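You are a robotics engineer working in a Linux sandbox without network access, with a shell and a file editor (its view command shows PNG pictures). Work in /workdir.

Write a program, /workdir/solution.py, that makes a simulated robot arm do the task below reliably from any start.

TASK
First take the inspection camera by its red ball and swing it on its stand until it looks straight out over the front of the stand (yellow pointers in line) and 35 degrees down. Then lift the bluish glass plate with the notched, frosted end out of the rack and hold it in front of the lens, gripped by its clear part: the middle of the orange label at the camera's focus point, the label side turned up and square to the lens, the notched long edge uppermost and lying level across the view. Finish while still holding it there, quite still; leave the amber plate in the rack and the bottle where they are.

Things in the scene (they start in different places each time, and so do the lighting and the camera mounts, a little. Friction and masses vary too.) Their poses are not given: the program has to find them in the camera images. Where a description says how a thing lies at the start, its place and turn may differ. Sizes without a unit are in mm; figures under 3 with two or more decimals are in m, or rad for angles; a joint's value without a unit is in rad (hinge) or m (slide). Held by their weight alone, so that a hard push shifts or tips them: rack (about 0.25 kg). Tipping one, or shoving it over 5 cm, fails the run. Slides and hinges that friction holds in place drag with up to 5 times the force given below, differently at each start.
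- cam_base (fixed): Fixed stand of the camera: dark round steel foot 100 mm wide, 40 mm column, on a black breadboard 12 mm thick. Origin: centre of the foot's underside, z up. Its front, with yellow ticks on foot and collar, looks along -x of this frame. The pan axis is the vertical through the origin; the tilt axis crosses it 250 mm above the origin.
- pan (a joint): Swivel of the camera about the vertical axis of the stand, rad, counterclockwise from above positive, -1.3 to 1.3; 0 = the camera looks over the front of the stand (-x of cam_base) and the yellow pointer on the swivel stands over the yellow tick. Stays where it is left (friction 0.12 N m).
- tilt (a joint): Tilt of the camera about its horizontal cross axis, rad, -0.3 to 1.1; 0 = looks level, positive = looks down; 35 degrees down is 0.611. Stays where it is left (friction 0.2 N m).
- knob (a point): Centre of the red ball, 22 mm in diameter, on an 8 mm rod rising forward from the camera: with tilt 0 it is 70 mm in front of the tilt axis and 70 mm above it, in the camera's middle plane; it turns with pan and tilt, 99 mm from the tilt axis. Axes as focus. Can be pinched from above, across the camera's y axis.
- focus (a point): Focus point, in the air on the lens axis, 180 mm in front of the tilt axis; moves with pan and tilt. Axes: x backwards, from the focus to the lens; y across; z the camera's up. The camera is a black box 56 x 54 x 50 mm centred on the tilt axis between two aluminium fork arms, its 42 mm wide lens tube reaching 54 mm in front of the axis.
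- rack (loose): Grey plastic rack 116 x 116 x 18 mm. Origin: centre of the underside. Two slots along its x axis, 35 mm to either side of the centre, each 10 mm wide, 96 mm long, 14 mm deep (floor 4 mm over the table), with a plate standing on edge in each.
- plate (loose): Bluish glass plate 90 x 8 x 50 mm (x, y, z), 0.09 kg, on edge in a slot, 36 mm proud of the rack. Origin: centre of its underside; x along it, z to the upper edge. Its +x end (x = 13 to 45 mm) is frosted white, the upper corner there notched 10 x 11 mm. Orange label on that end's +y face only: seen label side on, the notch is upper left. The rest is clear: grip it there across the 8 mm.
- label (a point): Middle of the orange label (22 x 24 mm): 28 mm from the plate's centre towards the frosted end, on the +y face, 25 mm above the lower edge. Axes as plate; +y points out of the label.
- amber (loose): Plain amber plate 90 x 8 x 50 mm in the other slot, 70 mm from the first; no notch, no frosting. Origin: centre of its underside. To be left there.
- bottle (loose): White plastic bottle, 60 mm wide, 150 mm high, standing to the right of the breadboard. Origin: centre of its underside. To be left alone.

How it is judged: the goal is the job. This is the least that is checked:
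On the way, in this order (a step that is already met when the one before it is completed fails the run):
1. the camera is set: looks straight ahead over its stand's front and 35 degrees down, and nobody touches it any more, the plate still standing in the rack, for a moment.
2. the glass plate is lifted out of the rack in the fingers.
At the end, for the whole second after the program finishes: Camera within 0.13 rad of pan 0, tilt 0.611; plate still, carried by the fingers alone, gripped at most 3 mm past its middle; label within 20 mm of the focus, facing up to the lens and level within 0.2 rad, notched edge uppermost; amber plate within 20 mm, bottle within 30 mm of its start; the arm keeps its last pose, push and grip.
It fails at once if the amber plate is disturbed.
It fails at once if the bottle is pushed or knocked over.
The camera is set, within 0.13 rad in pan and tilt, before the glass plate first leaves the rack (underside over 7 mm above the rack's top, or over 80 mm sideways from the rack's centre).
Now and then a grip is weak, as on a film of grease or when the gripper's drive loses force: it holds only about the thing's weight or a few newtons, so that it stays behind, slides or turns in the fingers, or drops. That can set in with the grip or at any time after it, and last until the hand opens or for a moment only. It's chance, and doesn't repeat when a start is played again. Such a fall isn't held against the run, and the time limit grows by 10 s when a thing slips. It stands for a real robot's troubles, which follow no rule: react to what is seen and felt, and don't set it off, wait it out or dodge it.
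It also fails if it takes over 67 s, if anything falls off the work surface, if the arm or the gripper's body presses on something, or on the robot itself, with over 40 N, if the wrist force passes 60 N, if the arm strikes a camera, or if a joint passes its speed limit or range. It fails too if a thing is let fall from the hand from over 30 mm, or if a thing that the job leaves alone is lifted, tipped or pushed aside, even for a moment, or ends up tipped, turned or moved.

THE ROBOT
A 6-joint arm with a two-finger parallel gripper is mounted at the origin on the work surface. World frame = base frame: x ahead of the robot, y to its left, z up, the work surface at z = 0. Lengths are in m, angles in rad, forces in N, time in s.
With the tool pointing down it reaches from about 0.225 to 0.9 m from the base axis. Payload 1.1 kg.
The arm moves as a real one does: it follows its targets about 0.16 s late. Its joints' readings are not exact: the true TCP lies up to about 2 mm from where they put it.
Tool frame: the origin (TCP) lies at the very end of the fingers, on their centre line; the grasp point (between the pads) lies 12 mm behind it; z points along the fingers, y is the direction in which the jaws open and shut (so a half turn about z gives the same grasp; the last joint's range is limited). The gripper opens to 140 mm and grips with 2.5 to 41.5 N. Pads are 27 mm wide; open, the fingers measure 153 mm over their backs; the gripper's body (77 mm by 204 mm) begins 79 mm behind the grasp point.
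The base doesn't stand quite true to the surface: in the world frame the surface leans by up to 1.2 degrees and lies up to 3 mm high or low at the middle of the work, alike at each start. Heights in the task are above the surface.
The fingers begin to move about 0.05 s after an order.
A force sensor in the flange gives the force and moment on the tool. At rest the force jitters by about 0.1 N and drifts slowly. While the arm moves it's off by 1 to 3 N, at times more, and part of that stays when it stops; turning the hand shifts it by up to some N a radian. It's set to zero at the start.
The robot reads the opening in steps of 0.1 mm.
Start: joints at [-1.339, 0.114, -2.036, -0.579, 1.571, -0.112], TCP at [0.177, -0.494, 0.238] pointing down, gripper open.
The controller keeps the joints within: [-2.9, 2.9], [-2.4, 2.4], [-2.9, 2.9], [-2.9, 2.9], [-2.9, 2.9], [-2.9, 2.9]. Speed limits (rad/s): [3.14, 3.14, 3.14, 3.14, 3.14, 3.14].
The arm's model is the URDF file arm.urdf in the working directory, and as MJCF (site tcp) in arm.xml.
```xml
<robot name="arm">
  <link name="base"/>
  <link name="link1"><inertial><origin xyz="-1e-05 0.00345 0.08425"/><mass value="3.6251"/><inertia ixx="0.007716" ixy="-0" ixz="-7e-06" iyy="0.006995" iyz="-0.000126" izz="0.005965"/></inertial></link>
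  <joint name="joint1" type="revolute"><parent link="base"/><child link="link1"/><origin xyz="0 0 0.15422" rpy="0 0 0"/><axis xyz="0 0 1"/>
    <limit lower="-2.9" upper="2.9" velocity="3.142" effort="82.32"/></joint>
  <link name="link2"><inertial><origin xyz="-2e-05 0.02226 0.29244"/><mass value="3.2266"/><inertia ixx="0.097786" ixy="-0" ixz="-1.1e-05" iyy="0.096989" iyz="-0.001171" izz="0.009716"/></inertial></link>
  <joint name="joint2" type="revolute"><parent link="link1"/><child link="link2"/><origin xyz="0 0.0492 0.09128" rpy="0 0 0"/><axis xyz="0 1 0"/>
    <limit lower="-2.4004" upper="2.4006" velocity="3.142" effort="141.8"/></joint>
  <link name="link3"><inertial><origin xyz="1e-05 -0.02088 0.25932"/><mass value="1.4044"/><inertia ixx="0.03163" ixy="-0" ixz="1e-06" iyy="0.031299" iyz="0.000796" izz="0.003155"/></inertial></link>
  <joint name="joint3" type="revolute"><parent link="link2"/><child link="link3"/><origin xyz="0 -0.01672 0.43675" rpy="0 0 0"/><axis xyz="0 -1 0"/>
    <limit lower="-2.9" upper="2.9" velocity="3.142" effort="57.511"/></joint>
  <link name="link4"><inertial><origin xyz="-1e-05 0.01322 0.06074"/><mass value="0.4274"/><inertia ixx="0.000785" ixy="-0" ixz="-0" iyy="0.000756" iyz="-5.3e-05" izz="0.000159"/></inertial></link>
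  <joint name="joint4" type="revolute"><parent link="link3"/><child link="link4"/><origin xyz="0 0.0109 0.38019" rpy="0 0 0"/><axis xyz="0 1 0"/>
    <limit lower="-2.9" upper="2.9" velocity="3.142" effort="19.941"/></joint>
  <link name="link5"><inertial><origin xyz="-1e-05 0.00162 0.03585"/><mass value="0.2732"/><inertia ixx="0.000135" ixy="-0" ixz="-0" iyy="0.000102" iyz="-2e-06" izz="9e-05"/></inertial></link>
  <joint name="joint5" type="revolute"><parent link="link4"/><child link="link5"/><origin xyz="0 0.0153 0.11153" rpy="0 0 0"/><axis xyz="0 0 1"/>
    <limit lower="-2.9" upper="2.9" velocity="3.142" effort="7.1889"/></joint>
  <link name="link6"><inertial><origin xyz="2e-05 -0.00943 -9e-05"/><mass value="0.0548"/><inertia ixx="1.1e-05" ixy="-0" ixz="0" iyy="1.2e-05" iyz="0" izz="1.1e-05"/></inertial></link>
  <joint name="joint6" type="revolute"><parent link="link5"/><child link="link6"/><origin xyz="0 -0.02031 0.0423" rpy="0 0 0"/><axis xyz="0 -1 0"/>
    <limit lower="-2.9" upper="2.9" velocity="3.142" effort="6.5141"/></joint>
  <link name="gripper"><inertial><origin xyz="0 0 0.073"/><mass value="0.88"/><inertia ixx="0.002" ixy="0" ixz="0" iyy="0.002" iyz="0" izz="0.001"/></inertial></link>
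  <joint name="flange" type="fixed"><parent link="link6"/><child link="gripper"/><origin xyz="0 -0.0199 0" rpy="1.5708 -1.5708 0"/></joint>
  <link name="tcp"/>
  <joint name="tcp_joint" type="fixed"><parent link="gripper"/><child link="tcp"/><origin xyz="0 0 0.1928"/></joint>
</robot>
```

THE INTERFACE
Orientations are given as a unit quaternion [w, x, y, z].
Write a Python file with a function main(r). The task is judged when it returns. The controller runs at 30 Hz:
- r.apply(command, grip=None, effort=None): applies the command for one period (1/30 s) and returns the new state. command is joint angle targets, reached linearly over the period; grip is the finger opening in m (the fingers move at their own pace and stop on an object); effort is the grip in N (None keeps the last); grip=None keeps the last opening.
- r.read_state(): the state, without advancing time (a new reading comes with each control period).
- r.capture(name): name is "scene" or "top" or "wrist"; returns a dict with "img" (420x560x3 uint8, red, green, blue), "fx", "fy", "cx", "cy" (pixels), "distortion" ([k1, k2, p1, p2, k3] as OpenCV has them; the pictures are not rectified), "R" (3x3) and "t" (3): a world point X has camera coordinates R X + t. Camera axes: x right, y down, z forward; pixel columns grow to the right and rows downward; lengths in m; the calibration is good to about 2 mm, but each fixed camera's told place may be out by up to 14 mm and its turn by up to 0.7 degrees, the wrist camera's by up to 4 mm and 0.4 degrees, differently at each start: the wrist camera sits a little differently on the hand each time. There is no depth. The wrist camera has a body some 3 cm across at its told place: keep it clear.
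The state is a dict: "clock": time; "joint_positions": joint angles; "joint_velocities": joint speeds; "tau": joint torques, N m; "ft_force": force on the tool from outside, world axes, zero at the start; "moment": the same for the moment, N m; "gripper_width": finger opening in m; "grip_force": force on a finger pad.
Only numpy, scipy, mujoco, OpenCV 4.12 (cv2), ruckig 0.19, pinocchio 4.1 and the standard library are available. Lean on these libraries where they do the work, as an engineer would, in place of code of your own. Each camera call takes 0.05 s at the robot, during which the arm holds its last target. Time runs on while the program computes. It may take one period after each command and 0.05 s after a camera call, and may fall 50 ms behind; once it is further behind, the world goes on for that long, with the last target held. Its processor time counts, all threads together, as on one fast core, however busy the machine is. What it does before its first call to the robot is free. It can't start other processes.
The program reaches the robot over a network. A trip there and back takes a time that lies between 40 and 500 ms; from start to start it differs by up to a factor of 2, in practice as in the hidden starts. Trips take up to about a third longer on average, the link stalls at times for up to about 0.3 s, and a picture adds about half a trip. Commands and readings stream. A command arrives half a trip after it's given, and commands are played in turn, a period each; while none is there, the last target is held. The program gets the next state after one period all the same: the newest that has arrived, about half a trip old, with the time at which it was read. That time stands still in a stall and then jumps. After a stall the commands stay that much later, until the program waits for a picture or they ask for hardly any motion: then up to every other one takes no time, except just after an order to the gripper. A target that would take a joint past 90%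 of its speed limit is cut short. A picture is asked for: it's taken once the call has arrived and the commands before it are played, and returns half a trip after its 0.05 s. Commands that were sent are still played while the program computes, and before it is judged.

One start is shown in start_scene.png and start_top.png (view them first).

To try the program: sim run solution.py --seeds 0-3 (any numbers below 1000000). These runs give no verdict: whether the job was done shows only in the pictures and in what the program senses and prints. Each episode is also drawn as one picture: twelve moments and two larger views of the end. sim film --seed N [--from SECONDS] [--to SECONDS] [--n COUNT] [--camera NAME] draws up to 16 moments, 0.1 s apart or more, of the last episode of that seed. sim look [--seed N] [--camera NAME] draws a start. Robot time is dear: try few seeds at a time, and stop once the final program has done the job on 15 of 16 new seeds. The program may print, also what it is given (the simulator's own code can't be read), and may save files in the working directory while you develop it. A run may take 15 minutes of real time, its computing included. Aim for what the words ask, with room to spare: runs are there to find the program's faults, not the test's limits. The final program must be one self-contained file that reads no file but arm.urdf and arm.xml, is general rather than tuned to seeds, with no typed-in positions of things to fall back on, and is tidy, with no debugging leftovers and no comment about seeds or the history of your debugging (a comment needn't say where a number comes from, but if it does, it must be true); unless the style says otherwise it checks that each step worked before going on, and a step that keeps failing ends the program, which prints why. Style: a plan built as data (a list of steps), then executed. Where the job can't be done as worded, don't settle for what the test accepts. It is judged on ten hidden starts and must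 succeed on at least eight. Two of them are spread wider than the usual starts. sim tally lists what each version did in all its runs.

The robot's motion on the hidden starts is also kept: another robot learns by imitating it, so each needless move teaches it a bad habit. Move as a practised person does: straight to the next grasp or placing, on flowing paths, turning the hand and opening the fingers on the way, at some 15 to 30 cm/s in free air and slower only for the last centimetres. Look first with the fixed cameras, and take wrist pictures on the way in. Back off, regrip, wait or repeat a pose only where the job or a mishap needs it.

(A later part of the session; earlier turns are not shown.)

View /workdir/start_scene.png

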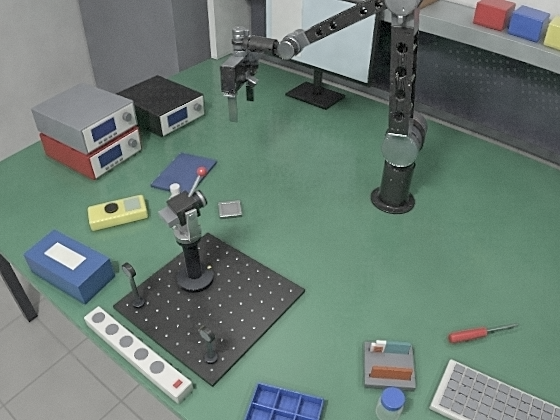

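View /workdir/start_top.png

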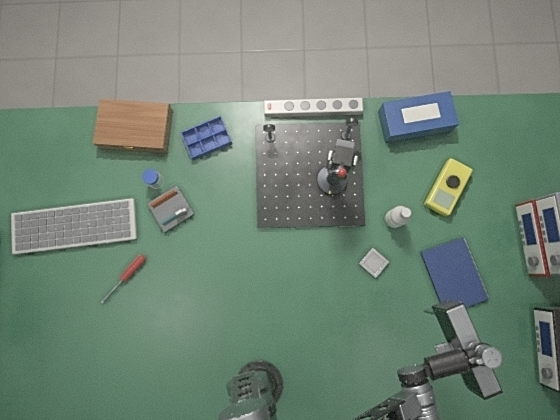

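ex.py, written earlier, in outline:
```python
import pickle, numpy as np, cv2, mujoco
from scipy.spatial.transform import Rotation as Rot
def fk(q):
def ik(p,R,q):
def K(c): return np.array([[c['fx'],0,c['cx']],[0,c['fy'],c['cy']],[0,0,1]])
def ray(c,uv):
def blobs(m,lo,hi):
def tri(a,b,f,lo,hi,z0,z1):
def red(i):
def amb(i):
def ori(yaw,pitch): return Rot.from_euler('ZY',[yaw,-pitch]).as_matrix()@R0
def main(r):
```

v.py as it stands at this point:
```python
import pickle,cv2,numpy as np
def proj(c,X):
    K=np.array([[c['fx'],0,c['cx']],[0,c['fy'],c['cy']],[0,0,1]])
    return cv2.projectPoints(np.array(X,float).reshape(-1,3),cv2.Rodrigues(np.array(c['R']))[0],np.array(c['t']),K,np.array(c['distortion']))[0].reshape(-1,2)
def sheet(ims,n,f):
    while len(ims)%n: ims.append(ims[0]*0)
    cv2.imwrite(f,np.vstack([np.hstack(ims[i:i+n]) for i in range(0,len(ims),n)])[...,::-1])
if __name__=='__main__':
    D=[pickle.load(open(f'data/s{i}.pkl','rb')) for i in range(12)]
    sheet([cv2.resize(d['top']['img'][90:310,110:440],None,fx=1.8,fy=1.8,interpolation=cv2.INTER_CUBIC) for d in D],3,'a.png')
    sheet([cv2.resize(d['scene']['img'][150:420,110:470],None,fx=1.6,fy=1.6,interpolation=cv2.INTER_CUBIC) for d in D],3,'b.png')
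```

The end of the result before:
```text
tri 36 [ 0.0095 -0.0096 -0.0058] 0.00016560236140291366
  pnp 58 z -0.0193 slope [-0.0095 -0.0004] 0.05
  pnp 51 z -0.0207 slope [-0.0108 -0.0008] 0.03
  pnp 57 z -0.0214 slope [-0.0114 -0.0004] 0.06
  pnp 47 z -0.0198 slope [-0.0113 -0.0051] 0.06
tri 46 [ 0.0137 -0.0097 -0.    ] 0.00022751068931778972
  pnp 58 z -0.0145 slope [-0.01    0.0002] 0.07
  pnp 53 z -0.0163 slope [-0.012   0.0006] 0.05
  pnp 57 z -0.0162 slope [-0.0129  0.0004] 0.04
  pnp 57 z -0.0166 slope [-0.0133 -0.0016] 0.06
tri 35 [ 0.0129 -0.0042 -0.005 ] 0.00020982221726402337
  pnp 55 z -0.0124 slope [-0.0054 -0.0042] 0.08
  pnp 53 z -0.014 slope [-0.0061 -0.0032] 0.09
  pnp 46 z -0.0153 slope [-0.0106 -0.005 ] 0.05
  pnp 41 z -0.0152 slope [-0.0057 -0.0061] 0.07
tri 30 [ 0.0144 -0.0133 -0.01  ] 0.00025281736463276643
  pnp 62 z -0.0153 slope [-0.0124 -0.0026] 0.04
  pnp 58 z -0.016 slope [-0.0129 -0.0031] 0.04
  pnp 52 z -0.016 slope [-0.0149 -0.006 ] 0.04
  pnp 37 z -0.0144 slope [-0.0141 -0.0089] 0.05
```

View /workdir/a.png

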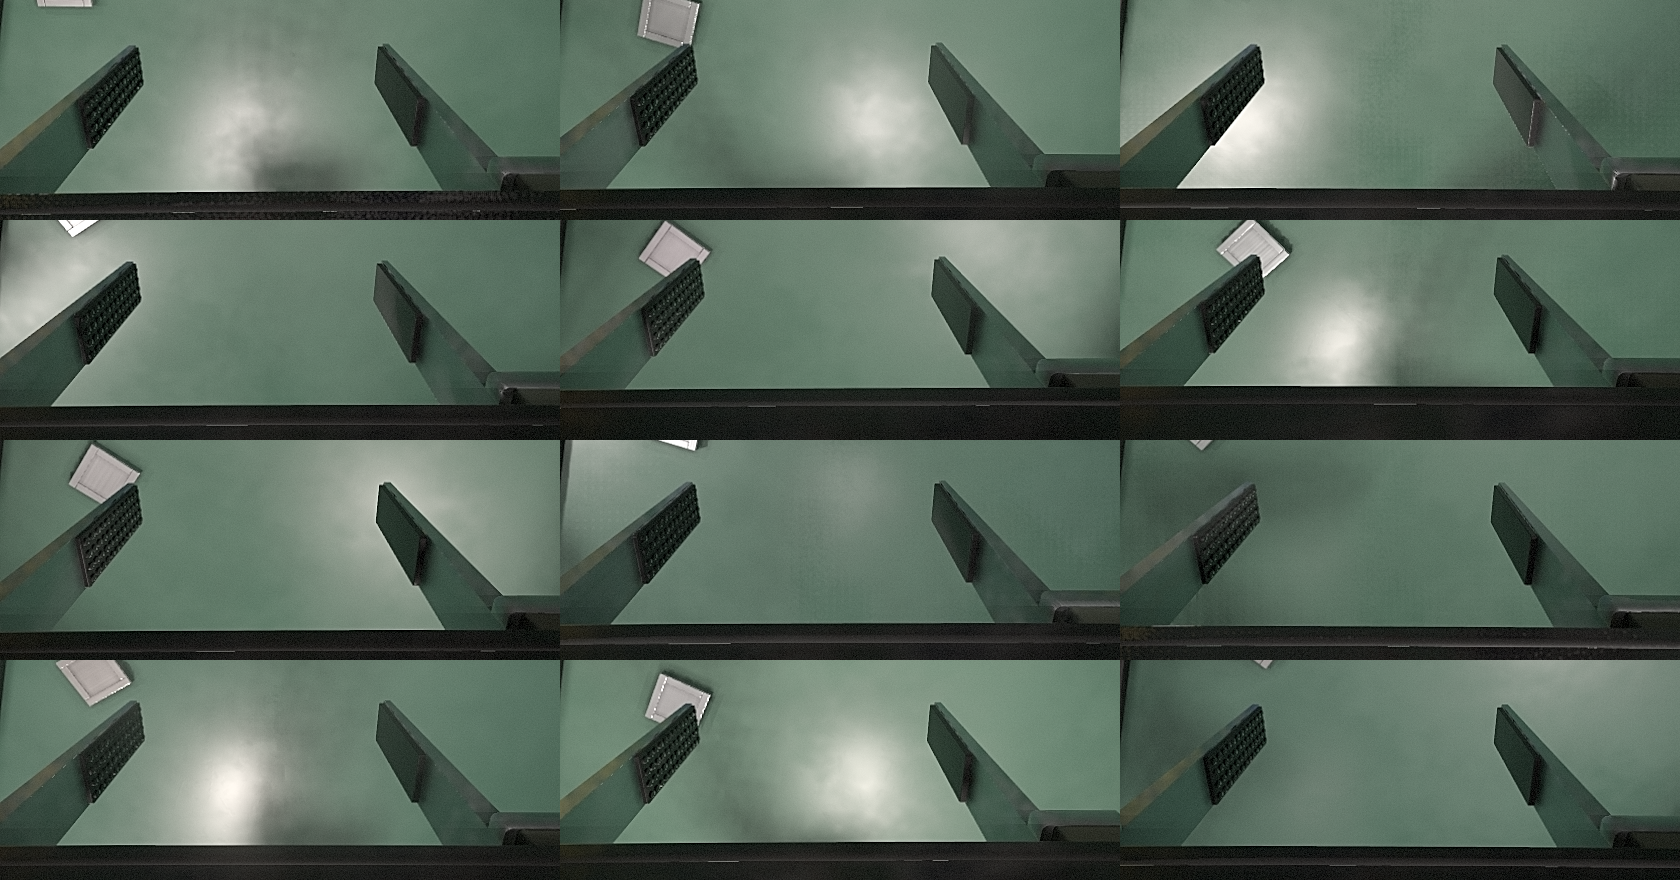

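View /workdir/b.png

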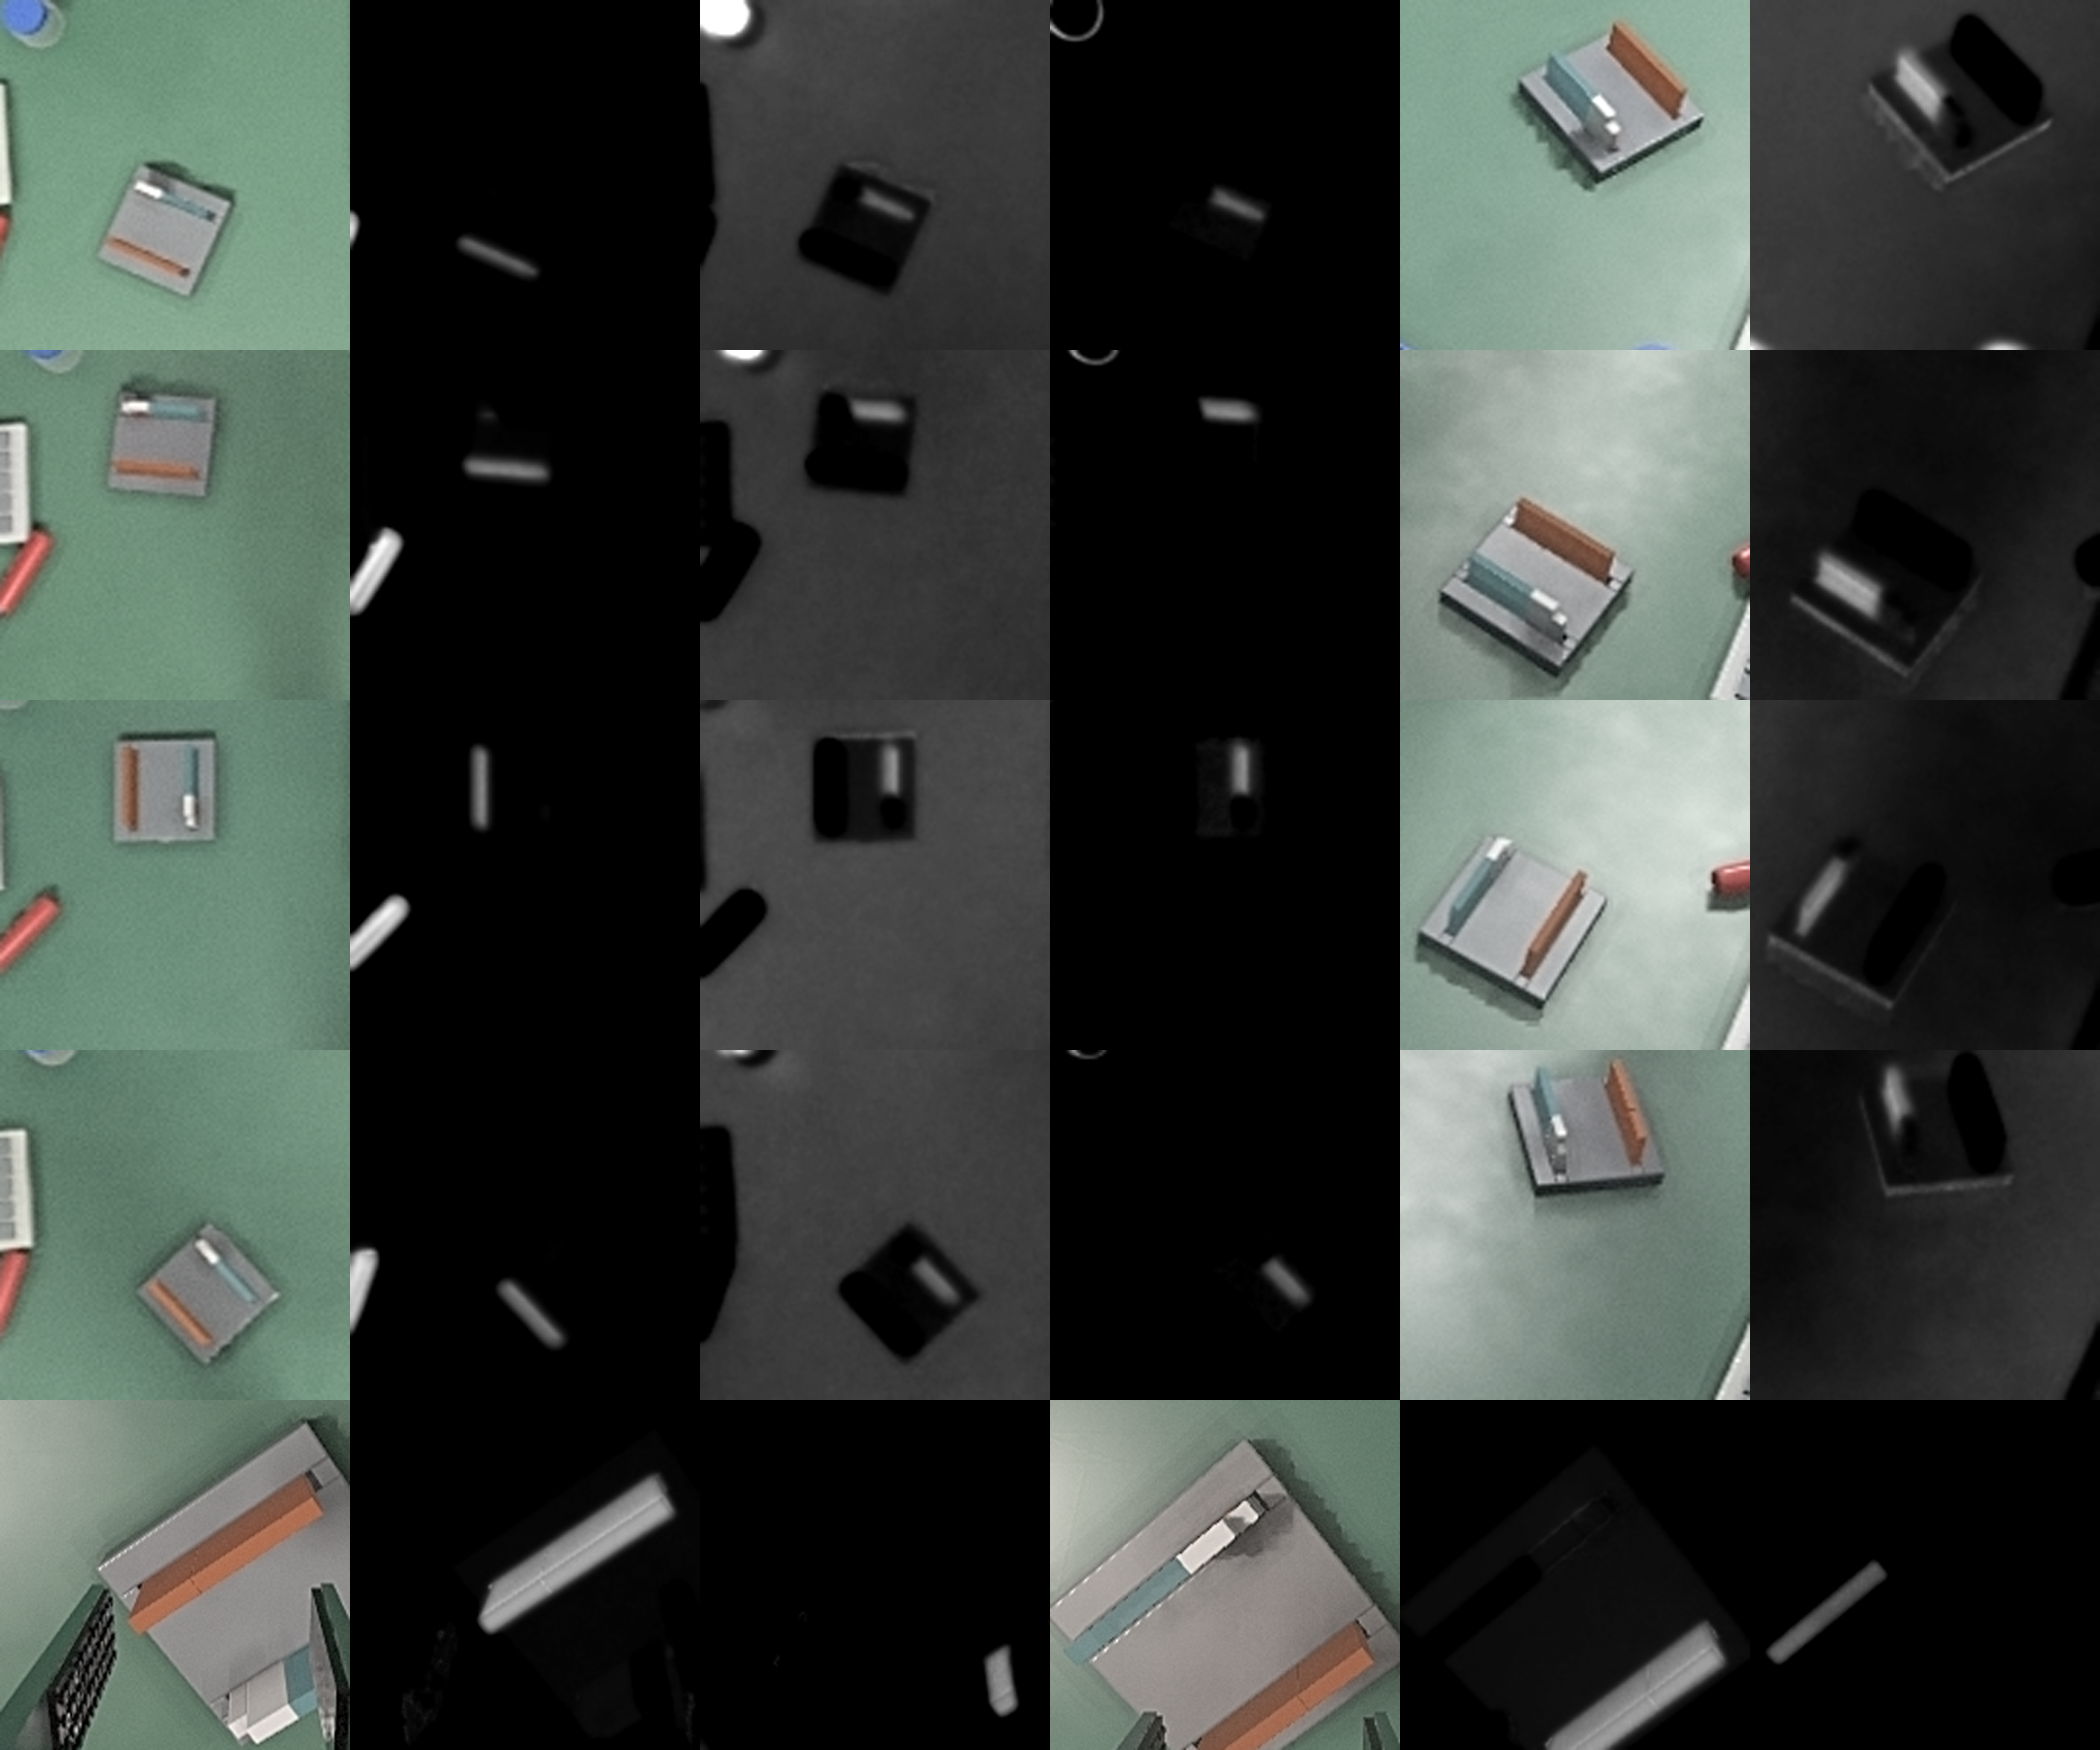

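```bash
cd /workdir; mkdir -p src; cat > src/1_head.py <<'E'
"""Aim the inspection camera by its red ball, then hold the glass plate's label at its focus.

The job is the list PLAN at the end of this file. Things are found by fitting their known
shapes to the pictures: roughly with the fixed cameras, closely with the wrist camera.
Lengths are in m, angles in rad; a pose is a 4x4 matrix.
"""
from dataclasses import dataclass
from functools import cached_property
from typing import Callable

import cv2
import mujoco
import numpy as np
from numpy.linalg import inv, norm
from scipy.interpolate import BPoly
from scipy.spatial.transform import Rotation

cv2.setNumThreads(1)
MODEL = mujoco.MjModel.from_xml_path("arm.xml")
DATA = mujoco.MjData(MODEL)
X, Y, Z = np.eye(3)

# Robot
PERIOD = 1 / 30
FREE_SPEED, NEAR_SPEED, TURN_SPEED, JOINT_SPEED = 0.28, 0.12, 1.7, 2.3
JOINT_RANGE = MODEL.jnt_range[:, 1] - 0.05
PAD_DEPTH = 0.012                       # grasp point behind the TCP
HAND_DOWN = np.diag([1.0, -1.0, -1.0])
SURFACE = np.array([-0.010, -0.003, 0.006])   # z = SURFACE . (x, y, 1), measured with the wrist camera

# Inspection camera
BOARD_THICKNESS = 0.012
FOOT_RADIUS, FOOT_HEIGHT, TICK_RADIUS = 0.050, 0.012, 0.044
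COLUMN_RADIUS, COLUMN_SEEN = 0.020, 0.110
PIVOT_HEIGHT = 0.250
KNOB, BALL_RADIUS = np.array([-0.070, 0.0, 0.070]), 0.011
FOCUS = np.array([-0.180, 0.0, 0.0])
GOAL_TILT = np.radians(35)

# Plates and rack, in a plate's frame
LENGTH, THICKNESS, HEIGHT = 0.090, 0.008, 0.050
FROST_START = 0.013
LABEL = np.array([0.028, THICKNESS / 2, 0.025])
GRIP = np.array([-0.008, 0.0, 0.034])
SLOT_FLOOR, SLOT_DEPTH, SLOT_GAP = 0.004, 0.014, 0.070


class Setback(Exception):
    """A step did not work. `resume` names the step to go on from, if not the plan's usual one."""

    def __init__(self, why, resume=None):
        super().__init__(why)
        self.resume = resume


# ---------------------------------------------------------------- geometry

def unit(v):
    return v / norm(v, axis=-1, keepdims=True)


def wrap(angle):
    return (angle + np.pi) % (2 * np.pi) - np.pi


def turn(axis, angle):
    """Rotation matrix, or a stack of them for an array of angles."""
    return Rotation.from_rotvec(np.multiply.outer(angle, axis)).as_matrix()


def pose(place=(0, 0, 0), rotation=np.eye(3)):
    """Pose, or a stack of them."""
    T = np.zeros(np.broadcast_shapes(np.shape(place)[:-1], rotation.shape[:-2]) + (4, 4))
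    T[..., :3, :3], T[..., :3, 3], T[..., 3, 3] = rotation, place, 1
    return T


def carry(T, points):
    """Points given in the frame T (or in each of a stack of frames), in the world."""
    points = np.asarray(points)
    moved = points @ np.swapaxes(T[..., :3, :3], -1, -2)
    return moved + (T[..., :3, 3] if points.ndim == 1 else T[..., None, :3, 3])


def shifted(T, offset):
    return pose(offset) @ T


def heading(v):
    return np.arctan2(v[1], v[0])


def angle_between(A, B):
    return Rotation.from_matrix(A[:3, :3].T @ B[:3, :3]).magnitude()


def circle(angles, radius, height=0.0):
    return np.stack([radius * np.cos(angles), radius * np.sin(angles), height + 0 * angles], -1)


LEAN = Rotation.from_rotvec([SURFACE[1], -SURFACE[0], 0]).as_matrix()
UP = LEAN @ Z


def on_surface(xy, height=0.0, yaw=0.0):
    """Upright pose at a height above the work surface."""
    z = xy @ SURFACE[:2] + SURFACE[2] + height
    return pose(np.concatenate([xy, z[..., None]], -1), LEAN @ turn(Z, yaw))


def head_pose(pivot, pan, tilt):
    """Frame of the inspection camera; `pivot` is that frame at pan 0, tilt 0."""
    return pivot @ pose(rotation=turn(Z, pan) @ turn(Y, -tilt))


def head_angles(pivot, ball):
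    x, y, z = carry(inv(pivot), ball)
    return np.array([np.arctan2(-y, -x), np.pi / 4 - np.arctan2(z, np.hypot(x, y))])


def crossing(rays):
    """Point nearest to some rays (origin, direction), and by how much it misses them."""
    across = [np.eye(3) - np.outer(d, d) for _, d in rays]
    point = np.linalg.solve(sum(across), sum(a @ o for a, (o, _) in zip(across, rays)))
    return point, max(norm(a @ (point - o)) for a, (o, _) in zip(across, rays))


def maximise(score, start, spread, rounds=9, count=70):
    """Cross-entropy search. `score` rates a stack of parameter vectors at once."""
    random = np.random.default_rng(0)
    mean, cov = np.array(start, float), np.diag(np.square(spread))
    for _ in range(rounds):
        trials = mean + random.standard_normal((count, len(mean))) @ np.linalg.cholesky(cov).T
        best = trials[np.argsort(score(trials))[-count // 7:]]
        cov = 0.25 * cov + 0.75 * (best - mean).T @ (best - mean) / len(best)
        mean = best.mean(0)
    return mean, score(mean[None])[0]


E
cat > src/2_vision.py <<'E'
# ---------------------------------------------------------------- pictures

class View:
    """A picture, its calibration and its colour maps."""

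    def __init__(self, shot):
        self.rgb = cv2.GaussianBlur(shot["img"].astype(np.float32), (3, 3), 0.6)
        self.K = np.array([[shot["fx"], 0, shot["cx"]], [0, shot["fy"], shot["cy"]], [0, 0, 1]])
        self.distortion = np.array(shot["distortion"], float)
        self.pose = inv(pose(shot["t"], np.array(shot["R"])))

    @property
    def eye(self):
        return self.pose[:3, 3]

    def project(self, points):
        local = (points.reshape(-1, 3) - self.eye) @ self.pose[:3, :3]
        x, y = local[:, 0] / local[:, 2], local[:, 1] / local[:, 2]
        k1, k2, _, _, k3 = self.distortion
        r2 = x * x + y * y
        stretch = 1 + r2 * (k1 + r2 * (k2 + r2 * k3))
        (fx, _, cx), (_, fy, cy), _ = self.K
        return np.stack([fx * stretch * x + cx, fy * stretch * y + cy], -1).reshape(*points.shape[:-1], 2)

    def ray(self, pixel):
        x, y = cv2.undistortPoints(np.array([[pixel]], float), self.K, self.distortion).ravel()
        return self.eye, unit(self.pose[:3, :3] @ [x, y, 1])

    def at_height(self, pixel, z):
        eye, direction = self.ray(pixel)
        return eye + direction * (z - eye[2]) / direction[2]

    def align(self, pixel, point):
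        """Shift the camera's told place so that a known point is seen at this pixel."""
        eye, direction = self.ray(pixel)
        return point - eye - direction * (direction @ (point - eye))

    def chroma(self, *mixes):
        """Least of some mixes of red, green and blue, relative to the brightness."""
        mix = lambda weights: cv2.transform(self.rgb, np.array([weights], np.float32))
        return np.minimum.reduce([mix(m) for m in mixes]) / mix((1, 1, 1, 30))

    @cached_property
    def red(self):
        return self.chroma((1, -1, 0), (1, -2.5, 1.5))

    @cached_property
    def orange(self):
        return self.chroma((1, -1, 0), (0, 3, -3))

    @cached_property
    def yellow(self):
        return self.chroma((1, 0, -1), (0, 1, -1))

    @cached_property
    def bluish(self):
        return self.chroma((-1, -1, 2), (-1, 2, -1))

    @cached_property
    def lightness(self):
        return np.log(cv2.cvtColor(self.rgb, cv2.COLOR_RGB2GRAY) + 15)


def sample(image, pixels):
    return cv2.remap(image, pixels.astype(np.float32), None, cv2.INTER_LINEAR, borderMode=cv2.BORDER_REPLICATE)


def blobs(mask, least, most):
    """Centres of the patches of a mask whose area lies in a range."""
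    _, _, stats, centres = cv2.connectedComponentsWithStats(mask.astype(np.uint8))
    return [c for c, area in zip(centres[1:], stats[1:, cv2.CC_STAT_AREA]) if least <= area <= most]


def edge_step(view, image, points, along, reach=1.0):
    """Change of `image` from the left to the right of edges through `points`, running `along`."""
    pixels = view.project(points)
    right = unit(view.project(points + 1e-4 * along) - pixels)[..., ::-1] * [-reach, reach]
    return sample(image, pixels + right) - sample(image, pixels - right)


def fit_mount_shift(view, hand, opening):
    """How far the wrist camera sits from its told place, in tool axes, from the fingers' outline."""
    points, along = [], []
    for side in (-1, 1):
        inner, outer = side * opening / 2, side * (opening / 2 + 0.0065)
        outline = np.array([[0.0145, outer, -0.035], [0.0145, outer, 0], [0.0135, inner, 0],
                            [-0.0135, inner, 0], [-0.0135, inner, -0.035]])[::side]
        for a, b, count in zip(outline, outline[1:], np.array([14, 6, 12, 12])[::side]):
            points += list(np.linspace(a, b, count + 2)[1:-1])
            along += [unit(b - a)] * count
    points, along = np.array(points), np.array(along) @ hand[:3, :3].T

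    def score(shifts, reach):
        step = edge_step(view, view.lightness, carry(hand @ pose(-shifts), points), along, reach)
        return np.tanh(step / 0.5).mean(1)

    shift, _ = maximise(lambda s: score(s, 2.5), np.zeros(3), [0.002] * 3, rounds=5)
    shift, fit = maximise(lambda s: score(s, 1.0), shift, [0.001] * 3)
    return shift if fit > 0.15 and norm(shift) < 0.007 else np.zeros(3)


# ---------------------------------------------------------------- finding the inspection camera

def red_spots(view, distance):
    area = np.pi * (BALL_RADIUS * view.K[0, 0] / distance) ** 2
    return blobs(view.red > 0.08, 0.35 * area, 2.5 * area)


def spot_ball(top, scene):
    """Rough place of the red ball from the fixed cameras, and its pixel in the scene picture."""
    found = []
    scene_spots = red_spots(scene, 1.15)
    for a in red_spots(top, 1.0):
        for b in scene_spots:
            point, miss = crossing([top.ray(a), scene.ray(b)])
            if miss < 0.03 and -0.07 < point[2] - BOARD_THICKNESS - PIVOT_HEIGHT < 0.14:
                found.append((miss, point, b))
    if not found:
        raise Setback("the fixed cameras do not show the red ball")
    return min(found, key=lambda f: f[0])[1:]


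def fit_ball(view, guess):
    """Centre of the red ball from its outline in one wrist picture."""
    distance = norm(guess - view.eye)
    starts = [view.eye + distance * view.ray(spot)[1] for spot in red_spots(view, distance)]
    start = min(starts, key=lambda s: norm(s - guess), default=None)
    if start is None or norm(start - guess) > 0.08:
        raise Setback("the wrist camera does not show the red ball")
    sight = unit(start - view.eye)
    sideways = unit(np.cross(view.pose[:3, 1], sight))
    axes = np.array([sideways, np.cross(sight, sideways), sight])
    ring = circle(np.linspace(0, 2 * np.pi, 48, endpoint=False), 1.0) @ axes
    pixel = distance / view.K[0, 0]

    def rim_step(image, offsets, reach):
        centres = (start + offsets @ axes)[:, None]
        inside, outside = (sample(image, view.project(centres + ring * (BALL_RADIUS + d * pixel)))
                           for d in (-reach, reach))
        return inside - outside

    offset, _ = maximise(lambda o: rim_step(view.red, o, 2.0).mean(1), np.zeros(3),
                         [0.001, 0.001, 0.025], rounds=5)
    offset, _ = maximise(lambda o: np.sqrt(norm(rim_step(view.rgb, o, 0.8), axis=-1)).mean(1), offset,
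                         [0.0003, 0.0003, 0.005], rounds=6)
    return start + offset @ axes


def stand_score(view, feet, reach):
    """How well the dark column and the foot's rim show, for stands with these origins."""
    toward = unit((view.eye - feet) * [1, 1, 0])[:, None]
    right = np.cross(Z, toward)
    base = feet[:, None] + FOOT_HEIGHT * UP
    axis = base + np.linspace(0.005, COLUMN_SEEN, 14)[:, None] * UP

    def arc_step(radius, angles):
        cos, sin = np.cos(angles)[:, None], np.sin(angles)[:, None]
        return edge_step(view, view.lightness, base + radius * (cos * toward + sin * right),
                         cos * right - sin * toward, reach)

    column = [edge_step(view, view.lightness, axis + side * COLUMN_RADIUS * right, side * UP, reach)
              for side in (-1, 1)] + [arc_step(COLUMN_RADIUS, np.linspace(-1.4, 1.4, 12))]
    rim = abs(arc_step(FOOT_RADIUS, np.linspace(-2.2, 2.2, 28)))
    return (sum(np.tanh(step / 0.5).mean(1) for step in column) + np.tanh(rim / 0.5).mean(1)) / 4


def fit_stand(view, ball):
    """Pivot frame of the stand below the ball, from its column, its foot and the foot's yellow tick."""
    feet = lambda xy: on_surface(xy, BOARD_THICKNESS)[:, :3, 3]
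    tick_z = feet(ball[None, :2])[0, 2] + FOOT_HEIGHT
    yellow = view.yellow - cv2.blur(view.yellow, (15, 15))
    around = circle(np.linspace(0, 2 * np.pi, 90, endpoint=False), TICK_RADIUS)
    ticks = [view.at_height(spot, tick_z) for spot in blobs((yellow > 0.03) & (view.yellow > 0.04), 5, 120)]
    places = np.reshape([tick + around for tick in ticks], (-1, 3))[:, :2]
    places = places[norm(places - ball[:2], axis=1) < norm(KNOB) + 0.02]
    if not len(places):
        raise Setback("the yellow tick on the stand's foot is not to be seen")
    start = places[np.argmax(stand_score(view, feet(places), 2.0))]
    xy, fit = maximise(lambda p: stand_score(view, feet(p), 1.0), start, [0.002] * 2, rounds=5, count=42)
    tick = min(ticks, key=lambda t: abs(norm(t[:2] - start) - TICK_RADIUS))
    if fit < 0.2:
        raise Setback("the stand's column and foot are not to be seen")
    patch = view.project(tick) + np.stack(np.meshgrid(*[np.arange(-5, 6)] * 2), -1)
    weight = np.maximum(sample(view.rgb, patch) @ [0.5, 0.5, -1] - 15, 1e-6)
    tick = view.at_height(np.tensordot(weight, patch, 2) / weight.sum(), tick_z)
    return on_surface(xy, BOARD_THICKNESS, heading(xy - tick[:2])) @ pose(PIVOT_HEIGHT * Z)


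# ---------------------------------------------------------------- finding the plates

class Block:
    """A stretch of a plate, from x0 to x1 and z0 to z1, as patches of its surface."""

    def __init__(self, x0, x1, z0, z1, cells=(12, 4, 6)):
        low, high = np.array([x0, -THICKNESS / 2, z0]), np.array([x1, THICKNESS / 2, z1])
        cell = (high - low) / cells
        points, areas = [], []
        for axis in range(3):
            for level, sign in ((low[axis], -1), (high[axis], 1)):
                lines = [[level] if k == axis else low[k] + cell[k] * (np.arange(cells[k]) + 0.5) for k in range(3)]
                face = np.stack(np.meshgrid(*lines), -1).reshape(-1, 3)
                stagger = np.outer(np.arange(len(face)), [0.618, 0.755, 0.570]) % 1 - 0.5
                points += list(face + (stagger - stagger.mean(0)) * cell * (np.arange(3) != axis))
                areas += [sign * np.eye(3)[axis] * cell.prod() / cell[axis]] * len(face)
        self.centre, self.points, self.areas = (low + high) / 2, np.array(points), np.array(areas)

    def cover(self, view, image, poses):
        """Sum of `image` over the pixels that the block covers at each pose, and how many they are."""
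        eyes = carry(inv(poses), view.eye)
        facing = eyes @ self.areas.T - (self.points * self.areas).sum(1)
        shown = facing.max(0) > 0
        points = carry(poses, self.points[shown])
        depth = (points - view.eye) @ view.pose[:3, 2]
        pixels = np.maximum(facing[:, shown], 0) * view.K[0, 0] ** 2 / (depth * depth * depth)
        return (pixels * sample(image, view.project(points))).sum(1), pixels.sum(1)


CLEAR = Block(-LENGTH / 2, FROST_START, 0, HEIGHT)
CLEAR_IN_RACK = Block(-LENGTH / 2, FROST_START, SLOT_DEPTH, HEIGHT)
AMBER_IN_RACK = Block(-LENGTH / 2, LENGTH / 2, SLOT_DEPTH, HEIGHT)


def evidence(colour, level):
    """Colour map as votes from -1 (not that colour) to 1."""
    return np.clip(colour / level - 1, -1, 1)


def spot_racked_plate(view):
    """Rough pose of the glass plate: the bluish strip with the amber plate alongside."""
    bluish, orange = evidence(view.bluish, 0.025), evidence(view.orange, 0.05)
    middle = SLOT_FLOOR + CLEAR_IN_RACK.centre[2]
    ambers = [view.at_height(spot, middle) for spot in blobs(orange > 0, 30, 900)]
    found = []
    for spot in blobs(bluish > 0, 15, 600):
        clear = view.at_height(spot, middle)
        for amber in ambers:
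            if abs(norm(amber - clear) - SLOT_GAP) > 0.02:
                continue
            for side in (-1, 1):
                def score(p):
                    plates = on_surface(p[:, :2], SLOT_FLOOR, p[:, 2])
                    a, count_a = CLEAR_IN_RACK.cover(view, bluish, plates)
                    b, count_b = AMBER_IN_RACK.cover(view, orange, plates @ pose(side * SLOT_GAP * Y))
                    return (a / count_a + b / count_b) / 2

                yaw = heading(amber - clear) - heading(side * SLOT_GAP * Y - CLEAR_IN_RACK.centre)
                start = clear - turn(Z, yaw) @ CLEAR_IN_RACK.centre
                found.append(maximise(score, [*start[:2], yaw], [0.002, 0.002, 0.06], rounds=4, count=35))
    best, fit = max(found, key=lambda f: f[1], default=(None, 0))
    if fit < 0.3:
        raise Setback("the rack with its two plates is not to be seen")
    return on_surface(best[:2], SLOT_FLOOR, best[2])


def fit_resting_plate(view, guess, block):
    """Pose of the glass plate in a wrist picture: `guess`, slid and turned on what it rests on."""
    centre = carry(guess, block.centre)
    spots = blobs(view.bluish > 0.03, 150, 12000)
    starts = [view.at_height(spot, centre[2]) for spot in spots]
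    start = min(starts, key=lambda s: norm(s - centre), default=None)
    if start is None or norm(start - centre) > 0.05:
        raise Setback("the wrist camera does not show the glass plate")
    level = cv2.getRectSubPix(view.bluish, (5, 5), tuple(view.project(start))).mean() / 2
    bluish = evidence(view.bluish, max(level, 0.015))

    def plates(p):
        return pose(start + p[:, :2] @ LEAN.T[:2], turn(UP, p[:, 2])) @ shifted(guess, -centre)

    best, _ = maximise(lambda p: block.cover(view, bluish, plates(p))[0], np.zeros(3),
                       [0.002, 0.002, 0.06], rounds=8, count=49)
    votes, pixels = block.cover(view, bluish, plates(best[None]))
    if votes[0] < 0.4 * pixels[0]:
        raise Setback("the glass plate does not look as expected")
    return plates(best[None])[0]


E
cat > t3.py <<'E'
exec(open('src/1_head.py').read()+open('src/2_vision.py').read())
from v import sheet;import glob,pickle,time
from ex import fk
np.set_printoptions(precision=4,suppress=True,linewidth=150)
E=[pickle.load(open(f,'rb')) for f in sorted(glob.glob('data/e_*'))]
S=[pickle.load(open(f'data/s{i}.pkl','rb')) for i in range(12)]
exec(open('draw.py').read())
ims=[];sh=[]
for d in S:
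    t=time.process_time();H=pose(*fk(d['s']['joint_positions']));w=View(d['wrist']);s=fit_mount_shift(w,H,.1396);sh.append(s)
    top,sc=View(d['top']),View(d['scene']);b=spot_ball(top,sc)[0];P=spot_racked_plate(top);t=time.process_time()-t;P2=spot_racked_plate(sc)
    print(s*1000,b,P[:2,3],P2[:2,3],round(heading(P[:,0]),2),round(heading(P2[:,0]),2),round(t,3))
print(np.mean(sh,0)*1000,np.std(sh,0)*1000)
for d in E:
    w=View(d['wrist']);mount=inv(H)@w.pose;s=fit_mount_shift(w,H,.1396)
    V=[View(c) for c in d['w']]
    for v in V: v.pose=v.pose@inv(mount)@shifted(mount,s)
    b=spot_ball(View(d['top']),View(d['scene']))[0]
    t=time.process_time();B=[fit_ball(v,b) for v in V[:3]];t1=time.process_time()-t;bt,miss=crossing([(v.eye,unit(x-v.eye)) for v,x in zip(V,B)])
    print('ball',b,bt,miss,[round(1000*(norm(x-v.eye)-norm(bt-v.eye)),1) for v,x in zip(V,B)],t1/3)
    for k in(3,1,0):
        try:
            t=time.process_time();pv=fit_stand(V[k],bt);print('  stand',pv[:3,3],heading(pv[:,0]).round(3),norm(bt-pv[:3,3]).round(4),head_angles(pv,bt),round(time.process_time()-t,3))
        except Setback as e:print(e)
    L=stand_lines(pv,*head_angles(pv,bt))
    ims+=[crop(V[0],carry(pv,[0,0,-.17]),L,130),crop(V[2],carry(pv,[-.02,0,0]),L,170)]
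    P=spot_racked_plate(View(d['top']))
    for k in (3,4,5):
        try:
            t=time.process_time();Q=fit_resting_plate(V[k],P,CLEAR_IN_RACK);print('  plate',Q[:3,3],heading(Q[:,0]).round(3),round(time.process_time()-t,3))
        except Setback as e:print(e)
    ims.append(crop(V[5],carry(Q,[0,0,.04]),plate_lines(Q),130))
sheet(ims,3,'a.png')
E
cat > draw.py <<'E'
def box_lines(T,lo,hi):
    import itertools
    C=np.array(list(itertools.product(*zip(lo,hi))))
    return [carry(T,C[[i,j]]) for i in range(8) for j in range(i) if bin(i^j).count('1')==1]
def plate_lines(T): return box_lines(T,[-.045,-.004,0],[.013,.004,.05])+box_lines(T,[.013,-.004,0],[.045,.004,.05])
def stand_lines(pv,pan,tilt):
    a=np.linspace(0,6.283,40);h=head_pose(pv,pan,tilt);z=FOOT_HEIGHT-.25
    return [carry(pv,circle(a,.05,z)),carry(pv,circle(a,.02,z)),carry(pv,[[0,0,z],[-.06,0,z]]),carry(pv,[[-.033,0,-.1],[-.033,0,-.05]]),carry(h,[[0,0,0],KNOB]),carry(h,circle(a,.021,-.054)[:,::-1])]+box_lines(h,[-.028,-.027,-.025],[.028,.027,.025])
def crop(v,c,L,n,out=520):
    u=v.project(np.array(c));k=out/n;A=np.array([[k,0,out/2-k*u[0]],[0,k,out/2-k*u[1]]])
    im=np.clip(cv2.warpAffine(v.rgb,A,(out,out),flags=cv2.INTER_CUBIC),0,255).astype(np.uint8)
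    for l in L: cv2.polylines(im,[((v.project(l)*k+A[:,2])*16).astype(np.int32)],False,(255,0,255),1,cv2.LINE_AA,4)
    return im
E
python t3.py
```

View /workdir/a.png

```text
[ 0.96   -1.0071  4.1454] [ 0.6089 -0.1908  0.338 ] [0.5706 0.127 ] [0.543  0.1247] 2.69 2.71 0.029
[0.5764 2.6929 3.3886] [ 0.5879 -0.1618  0.3124] [0.4562 0.2291] [0.4811 0.2108] 1.14 1.08 0.021
[ 3.2531 -1.0799  1.3151] [ 0.5496 -0.095   0.3209] [0.4274 0.1862] [0.4152 0.1951] 1.07 1.06 0.019
[ 0.3945 -0.3241  3.6339] [ 0.5707 -0.1181  0.3069] [0.535  0.1186] [0.5381 0.1303] -0.12 -0.12 0.019
[-0.0805 -0.5304 -0.9056] [ 0.6072 -0.123   0.3417] [0.6165 0.245 ] [0.6107 0.2458] 1.47 1.48 0.02
[-2.4277 -1.4682  0.2423] [ 0.5951 -0.156   0.3335] [0.5861 0.1704] [0.5844 0.1631] 3.11 -3.11 0.019
[ 0.605  -1.6572  5.1073] [ 0.5826 -0.3288  0.3324] [0.5882 0.1812] [0.5991 0.1862] -3.07 -3.08 0.02
[-0.7827  1.0088  3.7738] [ 0.6185 -0.0312  0.3161] [0.5179 0.3182] [0.5019 0.3317] -0.19 -0.14 0.02
[-1.0461  1.3002  2.6591] [ 0.5984 -0.1515  0.3101] [0.6318 0.2376] [0.6419 0.2428] -0.31 -0.26 0.028
[-1.1973 -1.6112  3.3878] [ 0.5661 -0.2539  0.3195] [0.5039 0.3015] [0.4784 0.3079] -0.39 -0.3 0.02
[1.263  2.6495 1.1286] [ 0.6086 -0.1084  0.3308] [0.5168 0.1847] [0.52   0.1956] 2.88 2.89 0.019
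[ 3.5168 -1.9288  0.7153] [ 0.5486 -0.1233  0.3096] [0.4216 0.1695] [0.4286 0.1556] 0.76 0.7 0.018
[ 0.4195 -0.163   2.3826] [1.6646 1.5928 1.7563]
ball [ 0.6072 -0.123   0.3417] [ 0.6173 -0.1231  0.3338] 0.0004181257721463988 [np.float64(3.4), np.float64(-5.4), np.float64(-1.4)] 0.0044225166666666356
  stand [ 0.661  -0.1631  0.2619] -0.022 0.0931 [-0.7079 -0.0912] 0.007
  stand [ 0.7322 -0.135   0.2611] -0.047 0.1364 [-0.0533  0.2333] 0.009
  stand [ 0.6594 -0.1763  0.2619] -0.346 0.0988 [-0.5452 -0.0249] 0.008
  plate [0.623  0.2485 0.0031] 1.503 0.006
  plate [0.6234 0.2482 0.0031] 1.502 0.004
  plate [0.6238 0.2502 0.0031] 1.491 0.005
ball [ 0.6089 -0.1908  0.338 ] [ 0.6067 -0.1979  0.3174] 0.0006698039401948021 [np.float64(-3.3), np.float64(-2.3), np.float64(4.6)] 0.004608139999999983
  stand [ 0.6833 -0.1836  0.2617] -0.288 0.0958 [0.473  0.1752] 0.008
  stand [ 0.6873 -0.1813  0.2617] -2.44 0.0994 [2.6436 0.2006] 0.009
  stand [ 0.6886 -0.1804  0.2617] -0.215 0.1006 [0.4255 0.2086] 0.009
  plate [0.5571 0.1256 0.0039] 2.69 0.005
  plate [0.5591 0.1262 0.0039] 2.693 0.005
the glass plate does not look as expected
ball [ 0.5661 -0.2539  0.3195] [ 0.5585 -0.2681  0.3111] 0.00047781281282904787 [np.float64(-1.4), np.float64(-4.1), np.float64(1.3)] 0.004663826666666611
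  stand [ 0.6394 -0.2376  0.2623] -0.007 0.0993 [0.3675 0.282 ] 0.009
  stand [ 0.6415 -0.239   0.2623] -0.051 0.1006 [0.3883 0.2891] 0.009
  stand [ 0.6387 -0.2419  0.2624] -0.119 0.0974 [0.4349 0.2715] 0.008
the wrist camera does not show the glass plate
the glass plate does not look as expected
the glass plate does not look as expected
ball [ 0.6185 -0.0312  0.3161] [ 0.6236 -0.0354  0.3089] 0.0006794814347635045 [np.float64(4.3), np.float64(4.9), np.float64(4.5)] 0.004700840000000002
  stand [ 0.6866 -0.0915  0.2614] -0.33 0.0968 [-0.3926  0.279 ] 0.009
  stand [ 0.6884 -0.0902  0.2614] -0.332 0.0972 [-0.3648  0.2814] 0.008
  stand [ 0.6835 -0.091   0.2615] -0.391 0.0945 [-0.3518  0.2654] 0.008
  plate [0.516  0.3186 0.0039] -0.198 0.005
  plate [0.5157 0.3193 0.0039] -0.21 0.005
  plate [0.515  0.3196 0.0039] -0.214 0.005
```

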